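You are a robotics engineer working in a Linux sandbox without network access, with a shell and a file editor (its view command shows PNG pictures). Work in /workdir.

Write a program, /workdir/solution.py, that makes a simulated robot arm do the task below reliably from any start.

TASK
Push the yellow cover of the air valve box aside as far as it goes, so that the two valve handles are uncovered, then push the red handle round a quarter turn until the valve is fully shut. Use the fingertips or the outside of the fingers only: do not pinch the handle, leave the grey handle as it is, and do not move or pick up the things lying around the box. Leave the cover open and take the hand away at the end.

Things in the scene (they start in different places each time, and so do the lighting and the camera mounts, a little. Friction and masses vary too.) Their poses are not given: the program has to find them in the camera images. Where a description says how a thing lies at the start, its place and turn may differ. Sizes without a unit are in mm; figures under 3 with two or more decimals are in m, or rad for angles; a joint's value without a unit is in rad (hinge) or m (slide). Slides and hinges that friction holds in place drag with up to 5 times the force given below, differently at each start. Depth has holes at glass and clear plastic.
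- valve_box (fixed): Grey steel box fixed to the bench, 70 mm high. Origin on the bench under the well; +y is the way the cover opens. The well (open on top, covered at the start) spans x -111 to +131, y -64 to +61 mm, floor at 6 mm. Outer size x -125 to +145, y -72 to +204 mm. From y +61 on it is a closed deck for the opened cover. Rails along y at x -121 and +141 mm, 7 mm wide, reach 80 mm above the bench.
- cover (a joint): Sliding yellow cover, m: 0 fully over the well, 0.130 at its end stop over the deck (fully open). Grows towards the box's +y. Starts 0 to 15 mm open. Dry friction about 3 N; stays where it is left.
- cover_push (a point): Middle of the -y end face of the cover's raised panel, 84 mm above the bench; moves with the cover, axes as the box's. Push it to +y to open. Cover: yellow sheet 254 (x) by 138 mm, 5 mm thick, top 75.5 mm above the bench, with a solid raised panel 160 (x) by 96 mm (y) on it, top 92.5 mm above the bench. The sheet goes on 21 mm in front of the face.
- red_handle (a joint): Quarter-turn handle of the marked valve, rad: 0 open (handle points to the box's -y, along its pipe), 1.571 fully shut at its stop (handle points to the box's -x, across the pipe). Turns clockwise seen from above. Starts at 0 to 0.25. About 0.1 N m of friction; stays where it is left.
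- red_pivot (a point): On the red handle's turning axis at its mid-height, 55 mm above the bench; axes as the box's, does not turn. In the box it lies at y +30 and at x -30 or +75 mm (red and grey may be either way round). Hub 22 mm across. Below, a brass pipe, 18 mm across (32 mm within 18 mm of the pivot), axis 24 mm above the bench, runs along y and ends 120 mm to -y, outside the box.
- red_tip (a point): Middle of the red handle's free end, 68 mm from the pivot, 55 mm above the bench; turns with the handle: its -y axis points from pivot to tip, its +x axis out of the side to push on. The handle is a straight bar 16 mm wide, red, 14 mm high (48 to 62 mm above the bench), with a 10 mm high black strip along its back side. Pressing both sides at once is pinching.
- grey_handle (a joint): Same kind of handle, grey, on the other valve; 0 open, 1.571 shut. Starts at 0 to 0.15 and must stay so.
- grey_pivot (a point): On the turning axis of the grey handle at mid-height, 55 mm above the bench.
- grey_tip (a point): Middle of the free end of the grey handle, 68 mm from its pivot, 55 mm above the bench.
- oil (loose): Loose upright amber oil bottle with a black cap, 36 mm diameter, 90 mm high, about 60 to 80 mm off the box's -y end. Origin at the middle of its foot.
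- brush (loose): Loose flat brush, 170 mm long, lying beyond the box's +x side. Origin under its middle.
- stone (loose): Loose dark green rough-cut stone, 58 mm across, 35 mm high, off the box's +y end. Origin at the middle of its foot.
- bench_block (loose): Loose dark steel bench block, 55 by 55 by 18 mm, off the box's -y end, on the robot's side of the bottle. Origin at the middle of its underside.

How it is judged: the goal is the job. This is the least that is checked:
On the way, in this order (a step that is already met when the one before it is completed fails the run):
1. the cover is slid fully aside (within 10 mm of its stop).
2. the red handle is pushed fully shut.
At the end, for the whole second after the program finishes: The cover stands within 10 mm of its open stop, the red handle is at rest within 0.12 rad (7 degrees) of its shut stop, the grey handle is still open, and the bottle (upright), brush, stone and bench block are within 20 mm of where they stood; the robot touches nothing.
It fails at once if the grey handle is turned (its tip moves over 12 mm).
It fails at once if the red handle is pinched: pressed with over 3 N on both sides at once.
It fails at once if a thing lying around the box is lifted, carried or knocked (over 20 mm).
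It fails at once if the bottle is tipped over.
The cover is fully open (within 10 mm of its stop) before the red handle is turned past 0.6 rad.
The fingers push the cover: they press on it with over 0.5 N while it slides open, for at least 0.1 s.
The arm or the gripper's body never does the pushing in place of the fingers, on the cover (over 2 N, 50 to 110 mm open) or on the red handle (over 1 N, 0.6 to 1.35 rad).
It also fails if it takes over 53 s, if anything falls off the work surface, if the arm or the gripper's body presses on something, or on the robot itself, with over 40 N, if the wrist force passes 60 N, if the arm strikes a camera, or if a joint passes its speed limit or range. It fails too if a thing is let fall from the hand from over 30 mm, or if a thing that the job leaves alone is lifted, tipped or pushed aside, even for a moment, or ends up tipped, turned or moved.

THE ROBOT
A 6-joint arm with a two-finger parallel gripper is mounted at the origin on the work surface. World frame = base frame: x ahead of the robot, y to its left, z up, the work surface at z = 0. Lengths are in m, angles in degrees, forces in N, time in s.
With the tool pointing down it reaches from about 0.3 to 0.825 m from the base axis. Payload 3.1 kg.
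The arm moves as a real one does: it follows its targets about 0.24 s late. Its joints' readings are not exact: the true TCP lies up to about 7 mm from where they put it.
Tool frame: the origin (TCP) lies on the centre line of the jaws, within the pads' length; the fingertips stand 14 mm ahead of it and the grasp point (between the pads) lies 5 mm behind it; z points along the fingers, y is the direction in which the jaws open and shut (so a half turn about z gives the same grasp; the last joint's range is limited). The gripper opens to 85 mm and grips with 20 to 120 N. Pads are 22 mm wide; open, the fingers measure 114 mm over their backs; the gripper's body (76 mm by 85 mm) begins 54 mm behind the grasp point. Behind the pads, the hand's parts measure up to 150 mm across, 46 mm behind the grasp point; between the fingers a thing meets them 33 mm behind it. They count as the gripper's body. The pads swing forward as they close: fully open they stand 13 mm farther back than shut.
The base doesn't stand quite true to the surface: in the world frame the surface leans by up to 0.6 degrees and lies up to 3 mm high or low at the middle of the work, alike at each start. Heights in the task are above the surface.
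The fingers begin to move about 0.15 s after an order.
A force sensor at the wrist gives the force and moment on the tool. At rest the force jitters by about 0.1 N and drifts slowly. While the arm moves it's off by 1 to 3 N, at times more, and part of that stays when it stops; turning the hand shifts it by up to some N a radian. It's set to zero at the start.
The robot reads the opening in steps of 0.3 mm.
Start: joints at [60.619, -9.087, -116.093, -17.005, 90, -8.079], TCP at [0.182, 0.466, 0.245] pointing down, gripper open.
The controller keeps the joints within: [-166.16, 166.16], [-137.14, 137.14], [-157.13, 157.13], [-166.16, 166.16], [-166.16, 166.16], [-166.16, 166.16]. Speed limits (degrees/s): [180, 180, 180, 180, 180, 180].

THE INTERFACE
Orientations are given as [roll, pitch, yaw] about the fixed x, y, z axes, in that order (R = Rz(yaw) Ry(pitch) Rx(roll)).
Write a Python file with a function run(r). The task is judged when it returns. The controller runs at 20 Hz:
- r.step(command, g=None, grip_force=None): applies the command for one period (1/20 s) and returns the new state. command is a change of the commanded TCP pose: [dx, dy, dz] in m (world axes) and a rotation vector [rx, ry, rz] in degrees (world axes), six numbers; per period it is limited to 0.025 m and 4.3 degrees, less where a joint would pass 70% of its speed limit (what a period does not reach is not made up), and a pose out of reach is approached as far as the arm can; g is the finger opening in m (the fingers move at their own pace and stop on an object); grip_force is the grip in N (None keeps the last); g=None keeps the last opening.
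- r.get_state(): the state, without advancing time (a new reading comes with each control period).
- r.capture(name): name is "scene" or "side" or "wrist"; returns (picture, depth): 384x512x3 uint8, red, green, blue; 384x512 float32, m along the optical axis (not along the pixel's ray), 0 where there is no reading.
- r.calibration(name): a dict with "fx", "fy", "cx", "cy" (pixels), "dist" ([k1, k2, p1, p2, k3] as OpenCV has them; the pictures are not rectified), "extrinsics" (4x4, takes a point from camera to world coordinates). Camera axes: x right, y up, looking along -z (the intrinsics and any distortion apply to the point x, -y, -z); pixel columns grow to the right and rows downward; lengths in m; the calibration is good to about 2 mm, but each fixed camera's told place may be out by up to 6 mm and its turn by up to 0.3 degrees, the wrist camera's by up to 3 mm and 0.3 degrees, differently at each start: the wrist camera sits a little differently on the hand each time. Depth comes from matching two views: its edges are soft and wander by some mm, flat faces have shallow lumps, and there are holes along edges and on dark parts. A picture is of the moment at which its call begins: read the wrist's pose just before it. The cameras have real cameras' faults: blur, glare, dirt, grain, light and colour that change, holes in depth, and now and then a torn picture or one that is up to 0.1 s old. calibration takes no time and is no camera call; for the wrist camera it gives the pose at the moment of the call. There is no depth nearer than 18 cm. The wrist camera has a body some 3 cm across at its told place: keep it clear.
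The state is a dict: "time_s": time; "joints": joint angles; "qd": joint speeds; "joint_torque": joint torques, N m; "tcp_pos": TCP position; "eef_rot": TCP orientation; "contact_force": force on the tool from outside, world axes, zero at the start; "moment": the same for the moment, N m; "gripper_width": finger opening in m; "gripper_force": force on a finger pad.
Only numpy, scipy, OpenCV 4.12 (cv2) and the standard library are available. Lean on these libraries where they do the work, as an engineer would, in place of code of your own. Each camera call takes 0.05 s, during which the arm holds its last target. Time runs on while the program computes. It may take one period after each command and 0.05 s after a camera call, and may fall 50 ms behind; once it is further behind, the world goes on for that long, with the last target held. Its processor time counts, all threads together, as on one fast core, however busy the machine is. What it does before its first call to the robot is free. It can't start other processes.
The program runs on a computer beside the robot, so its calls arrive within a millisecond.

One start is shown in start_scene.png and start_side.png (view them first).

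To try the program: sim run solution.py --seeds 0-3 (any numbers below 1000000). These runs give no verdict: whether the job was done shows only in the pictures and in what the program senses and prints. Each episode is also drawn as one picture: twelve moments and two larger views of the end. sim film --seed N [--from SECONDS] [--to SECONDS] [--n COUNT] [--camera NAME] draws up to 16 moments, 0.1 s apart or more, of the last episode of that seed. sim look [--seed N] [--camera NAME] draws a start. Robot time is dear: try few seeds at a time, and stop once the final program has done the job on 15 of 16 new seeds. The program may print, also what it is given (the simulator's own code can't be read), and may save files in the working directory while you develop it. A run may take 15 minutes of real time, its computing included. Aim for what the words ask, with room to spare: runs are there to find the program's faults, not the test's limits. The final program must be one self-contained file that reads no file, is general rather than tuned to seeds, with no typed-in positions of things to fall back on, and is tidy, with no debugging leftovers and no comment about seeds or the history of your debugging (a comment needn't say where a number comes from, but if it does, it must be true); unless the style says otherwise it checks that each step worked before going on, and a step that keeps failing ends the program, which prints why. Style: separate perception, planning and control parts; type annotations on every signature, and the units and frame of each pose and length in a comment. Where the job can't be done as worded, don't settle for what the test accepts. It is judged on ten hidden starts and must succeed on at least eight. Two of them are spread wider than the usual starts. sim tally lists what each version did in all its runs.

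View /workdir/start_scene.png

View /workdir/start_side.png

```bash
cd /workdir; ls -la; sim --help; sim run --help; sim look --help; sim film --help; nproc; python3 -V
```

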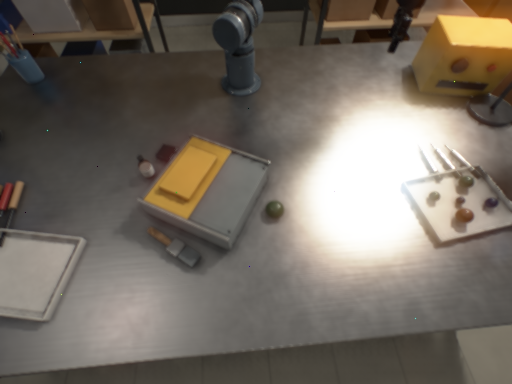

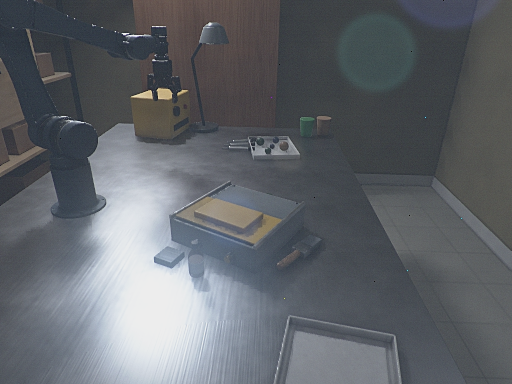

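```text
total 460
drwxr-xr-x  3 agent agent   4096 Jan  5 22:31 .
drwxr-xr-x 23 root  root    4096 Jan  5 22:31 ..
drwxr-xr-x  2 agent agent   4096 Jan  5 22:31 pics
-rw-r--r--  1 agent agent 170140 Jan  1  1970 start_scene.png
-rw-r--r--  1 agent agent 286359 Jan  1  1970 start_side.png
usage: sim [-h] {run,look,film,tally} ...

positional arguments:
  {run,look,film,tally}

options:
  -h, --help            show this help message and exit
usage: sim run [-h] [--seeds SEEDS] [--film] program

positional arguments:
  program

options:
  -h, --help     show this help message and exit
  --seeds SEEDS
  --film
usage: sim look [-h] [--seed SEED] [--camera CAMERA]

options:
  -h, --help       show this help message and exit
  --seed SEED
  --camera CAMERA
usage: sim film [-h] [--seed SEED] [--from START] [--to STOP] [--n N]
                [--camera CAMERA]

options:
  -h, --help       show this help message and exit
  --seed SEED
  --from START
  --to STOP
  --n N
  --camera CAMERA
4
Python 3.13.15
```

```bash
cd /workdir; mkdir -p data; cat > grab.py <<'E'
import numpy as np, pickle, time
def run(r):
    out={'state':r.get_state()}
    for n in ('scene','side','wrist'):
        out[n]=[(r.calibration(n),)+tuple(r.capture(n)) for _ in range(3)]
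    print(out['state'])
    for n in ('scene','side','wrist'): print(n,out[n][0][0])
    pickle.dump(out,open('data/g_%d.pkl'%int(time.time()*1000),'wb'))
E
sim run grab.py --seeds 0-3; ls data pics; for s in 4 5; do sim look --seed $s; done
```

```text
seed 0: ran (1.75 s)
  peaks (forces smoothed over 0.04 s; joint_speed as a share of its limit): {'wrist_N': 1.3, 'joint_speed': 0.01}
  printed:
    {'time_s': 0.0, 'joints': array([  60.65409389,   -8.78626816, -116.46628339,  -16.588316  ,
             90.06430771,   -8.0801621 ]), 'qd': array([ 0.15671265,  1.34738371, -1.53210354,  0.80165523, -0.03816857,
           -0.00543424]), 'joint_torque': array([ 3.72100782e-02, -1.37291655e+01,  1.82585594e+01, -4.48317166e+00,
           -1.39501728e-03,  1.80817632e-02]), 'tcp_pos': array([0.17930805, 0.46284989, 0.23766276]), 'eef_rot': array([-179.78286551,    1.07182102,   68.73567432]), 'contact_force': array([0., 0., 0.]), 'moment': array([-5.43076760e-05, -7.64126352e-04,  4.62227977e-04]), 'gripper_force': 0.0, 'gripper_width': 0.08544900000000001}
    scene {'fx': 265.7422222222222, 'fy': 265.7422222222222, 'cx': 255.5, 'cy': 191.5, 'dist': array([ 0.001 , -0.0002,  0.    ,  0.    ,  0.    ]), 'extrinsics': array([[ 0.083225  , -0.85773   ,  0.50731927,  0.95995716],
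           [ 0.9965173 ,  0.07427973, -0.03789173, -0.0024352 ],
           [-0.00518267,  0.50870597,  0.86092472,  0.73931032],
           [ 0.        ,  0.        ,  0.        ,  1.        ]])}
    side {'fx': 369.10400000000004, 'fy': 369.10400000000004, 'cx': 255.5, 'cy': 191.5, 'dist': array([-0.,  0.,  0.,  0.,  0.]), 'extrinsics': array([[ 0.99997443, -0.00600097, -0.0038903 ,  0.57694529],
           [-0.00110064,  0.40835644, -0.91282189, -1.02646464],
           [ 0.00706645,  0.91280283,  0.40833939,  0.54325858],
           [ 0.        ,  0.        ,  0.        ,  1.        ]])}
    wrist {'fx': 215.296, 'fy': 230.30400000000003, 'cx': 244.044, 'cy': 186.188, 'dist': array([0., 0., 0., 0., 0.]), 'extrinsics': array([[ 0.9316445 ,  0.34357564,  0.11829755,  0.19237742],
           [-0.36335978,  0.88342922,  0.29584199,  0.5412473 ],
           [-0.00286341, -0.31860413,  0.94788354,  0.36562411],
           [ 0.        ,  0.        ,  0.        ,  1.        ]])}
seed 1: ran (1.75 s)
  peaks (forces smoothed over 0.04 s; joint_speed as a share of its limit): {'wrist_N': 1.3, 'joint_speed': 0.01}
  printed:
    {'time_s': 0.0, 'joints': array([  60.65476524,   -8.7856529 , -116.46721966,  -16.58898427,
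             90.06449737,   -8.07838631]), 'qd': array([ 0.04448987,  1.42649294, -1.50816836,  0.86244203,  0.27411239,
            0.13616513]), 'joint_torque': array([  0.04697877, -13.78823667,  18.28085494,  -4.47648178,
             0.04838405,   0.04201238]), 'tcp_pos': array([0.17930064, 0.46284992, 0.23765098]), 'eef_rot': array([-179.7825868 ,    1.07267561,   68.73457182]), 'contact_force': array([0., 0., 0.]), 'moment': array([0.00885666, 0.0059041 , 0.00333729]), 'gripper_force': 0.0, 'gripper_width': 0.08544900000000001}
    scene {'fx': 265.7422222222222, 'fy': 265.7422222222222, 'cx': 255.5, 'cy': 191.5, 'dist': array([ 0.001 , -0.0002,  0.    ,  0.    ,  0.    ]), 'extrinsics': array([[ 0.15896259, -0.8351072 ,  0.52661832,  0.96267144],
           [ 0.98727741,  0.13649658, -0.08155983, -0.02423644],
           [-0.0037704 ,  0.53288334,  0.84618032,  0.70114884],
           [ 0.        ,  0.        ,  0.        ,  1.        ]])}
    side {'fx': 369.10400000000004, 'fy': 369.10400000000004, 'cx': 255.5, 'cy': 191.5, 'dist': array([-0.,  0.,  0.,  0.,  0.]), 'extrinsics': array([[ 0.99950716,  0.03129662, -0.00244218,  0.57654166],
           [-0.01541467,  0.42154075, -0.90667844, -1.01199048],
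           [-0.02734649,  0.90626923,  0.42181542,  0.55753197],
           [ 0.        ,  0.        ,  0.        ,  1.        ]])}
    wrist {'fx': 215.296, 'fy': 230.30400000000003, 'cx': 244.044, 'cy': 186.188, 'dist': array([0., 0., 0., 0., 0.]), 'extrinsics': array([[ 0.9316445 ,  0.34357564,  0.11829755,  0.19238016],
           [-0.36335978,  0.88342922,  0.29584199,  0.5412456 ],
           [-0.00286341, -0.31860413,  0.94788354,  0.36562047],
           [ 0.        ,  0.        ,  0.        ,  1.        ]])}
seed 2: ran (1.75 s)
  peaks (forces smoothed over 0.04 s; joint_speed as a share of its limit): {'wrist_N': 1.3, 'joint_speed': 0.01}
  printed:
    {'time_s': 0.0, 'joints': array([  60.65566889,   -8.78562992, -116.46678787,  -16.58837861,
             90.06376694,   -8.0778477 ]), 'qd': array([ 0.02425256,  1.32517139, -1.26639026,  0.92774833,  0.19547864,
           -0.12476203]), 'joint_torque': array([ 3.73719068e-02, -1.38279450e+01,  1.82567990e+01, -4.48406969e+00,
            2.69251229e-03, -3.23863913e-02]), 'tcp_pos': array([0.17929584, 0.46285151, 0.23765272]), 'eef_rot': array([-179.78329238,    1.07297518,   68.73493767]), 'contact_force': array([0., 0., 0.]), 'moment': array([-0.00013596,  0.00128668,  0.00097028]), 'gripper_force': 0.0, 'gripper_width': 0.08544900000000001}
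    scene {'fx': 265.7422222222222, 'fy': 265.7422222222222, 'cx': 255.5, 'cy': 191.5, 'dist': array([ 0.001 , -0.0002,  0.    ,  0.    ,  0.    ]), 'extrinsics': array([[ 0.05822366, -0.8537709 ,  0.51738309,  0.97923594],
           [ 0.99810214,  0.06019454, -0.01299001,  0.00357712],
           [-0.02005315,  0.51715749,  0.8556553 ,  0.72497807],
           [ 0.        ,  0.        ,  0.        ,  1.        ]])}
    side {'fx': 369.10400000000004, 'fy': 369.10400000000004, 'cx': 255.5, 'cy': 191.5, 'dist': array([-0.,  0.,  0.,  0.,  0.]), 'extrinsics': array([[ 0.9998789 , -0.00514688, -0.01468673,  0.57286006],
           [-0.01087732,  0.44380018, -0.89605975, -1.00783911],
           [ 0.01112988,  0.89611099,  0.44369045,  0.57925536],
           [ 0.        ,  0.        ,  0.        ,  1.        ]])}
    wrist {'fx': 215.296, 'fy': 230.30400000000003, 'cx': 244.044, 'cy': 186.188, 'dist': array([0., 0., 0., 0., 0.]), 'extrinsics': array([[ 0.9316445 ,  0.34357564,  0.11829755,  0.1923896 ],
           [-0.36335978,  0.88342922,  0.29584199,  0.54124764],
           [-0.00286341, -0.31860413,  0.94788354,  0.36561793],
           [ 0.        ,  0.        ,  0.        ,  1.        ]])}
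seed 3: ran (1.75 s)
  peaks (forces smoothed over 0.04 s; joint_speed as a share of its limit): {'wrist_N': 1.3, 'joint_speed': 0.01}
  printed:
    {'time_s': 0.0, 'joints': array([  60.65501776,   -8.78575071, -116.46745842,  -16.5884549 ,
             90.06540094,   -8.07874006]), 'qd': array([-0.00247304,  1.47896902, -1.3518289 ,  0.9600525 ,  0.06508709,
           -0.08665219]), 'joint_torque': array([-3.31262470e-04, -1.38946589e+01,  1.82466504e+01, -4.43353095e+00,
            2.39498946e-02, -6.39728115e-03]), 'tcp_pos': array([0.17929391, 0.46284941, 0.23764768]), 'eef_rot': array([-179.78159134,    1.07321093,   68.73517942]), 'contact_force': array([0., 0., 0.]), 'moment': array([-0.00697236,  0.00109206,  0.0053152 ]), 'gripper_force': 0.0, 'gripper_width': 0.08544900000000001}
    scene {'fx': 265.7422222222222, 'fy': 265.7422222222222, 'cx': 255.5, 'cy': 191.5, 'dist': array([ 0.001 , -0.0002,  0.    ,  0.    ,  0.    ]), 'extrinsics': array([[ 0.09159372, -0.85175648,  0.51586964,  0.97846258],
           [ 0.99568537,  0.08607417, -0.03466825, -0.01184991],
           [-0.01487414,  0.51681925,  0.85596532,  0.72641083],
           [ 0.        ,  0.        ,  0.        ,  1.        ]])}
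    side {'fx': 369.10400000000004, 'fy': 369.10400000000004, 'cx': 255.5, 'cy': 191.5, 'dist': array([-0.,  0.,  0.,  0.,  0.]), 'extrinsics': array([[ 0.99994255, -0.0038933 , -0.00998663,  0.55649296],
           [-0.00749437,  0.41216248, -0.91107954, -1.00260426],
           [ 0.00766322,  0.91110204,  0.41210962,  0.54375487],
           [ 0.        ,  0.        ,  0.        ,  1.        ]])}
    wrist {'fx': 215.296, 'fy': 230.30400000000003, 'cx': 244.044, 'cy': 186.188, 'dist': array([0., 0., 0., 0., 0.]), 'extrinsics': array([[ 0.9316445 ,  0.34357564,  0.11829755,  0.19238097],
           [-0.36335978,  0.88342922,  0.29584199,  0.54124675],
           [-0.00286341, -0.31860413,  0.94788354,  0.3656215 ],
           [ 0.        ,  0.        ,  0.        ,  1.        ]])}
4 run
data:
g_1799188315812.pkl
g_1799188315848.pkl
g_1799188316091.pkl
g_1799188316112.pkl

pics:
picture: /workdir/pics/look_1.png
picture: /workdir/pics/look_2.png
```

```bash
cd /workdir; cat > v.py <<'E'
import pickle,glob,numpy as np,cv2
rows=[]
for f in sorted(glob.glob('data/g_*.pkl')):
    d=pickle.load(open(f,'rb'))
    c,im,dp=d['scene'][0]
    v,u=np.mgrid[:384,:512]
    P=np.stack([(u-c['cx'])/c['fx']*dp,-(v-c['cy'])/c['fy']*dp,-dp],-1)@c['extrinsics'][:3,:3].T+c['extrinsics'][:3,3]
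    h=cv2.applyColorMap(np.clip((P[...,2]+.01)/.12*255,0,255).astype('u1'),cv2.COLORMAP_JET);h[dp==0]=0
    rows.append(np.hstack([im[...,::-1],h,d['wrist'][0][1][...,::-1]]))
cv2.imwrite('pics/a.png',np.vstack(rows))
E
python3 v.py; ls pics
```

View /workdir/pics/a.png

View /workdir/pics/look_1.png

```text
a.png
look_1.png
look_2.png
```

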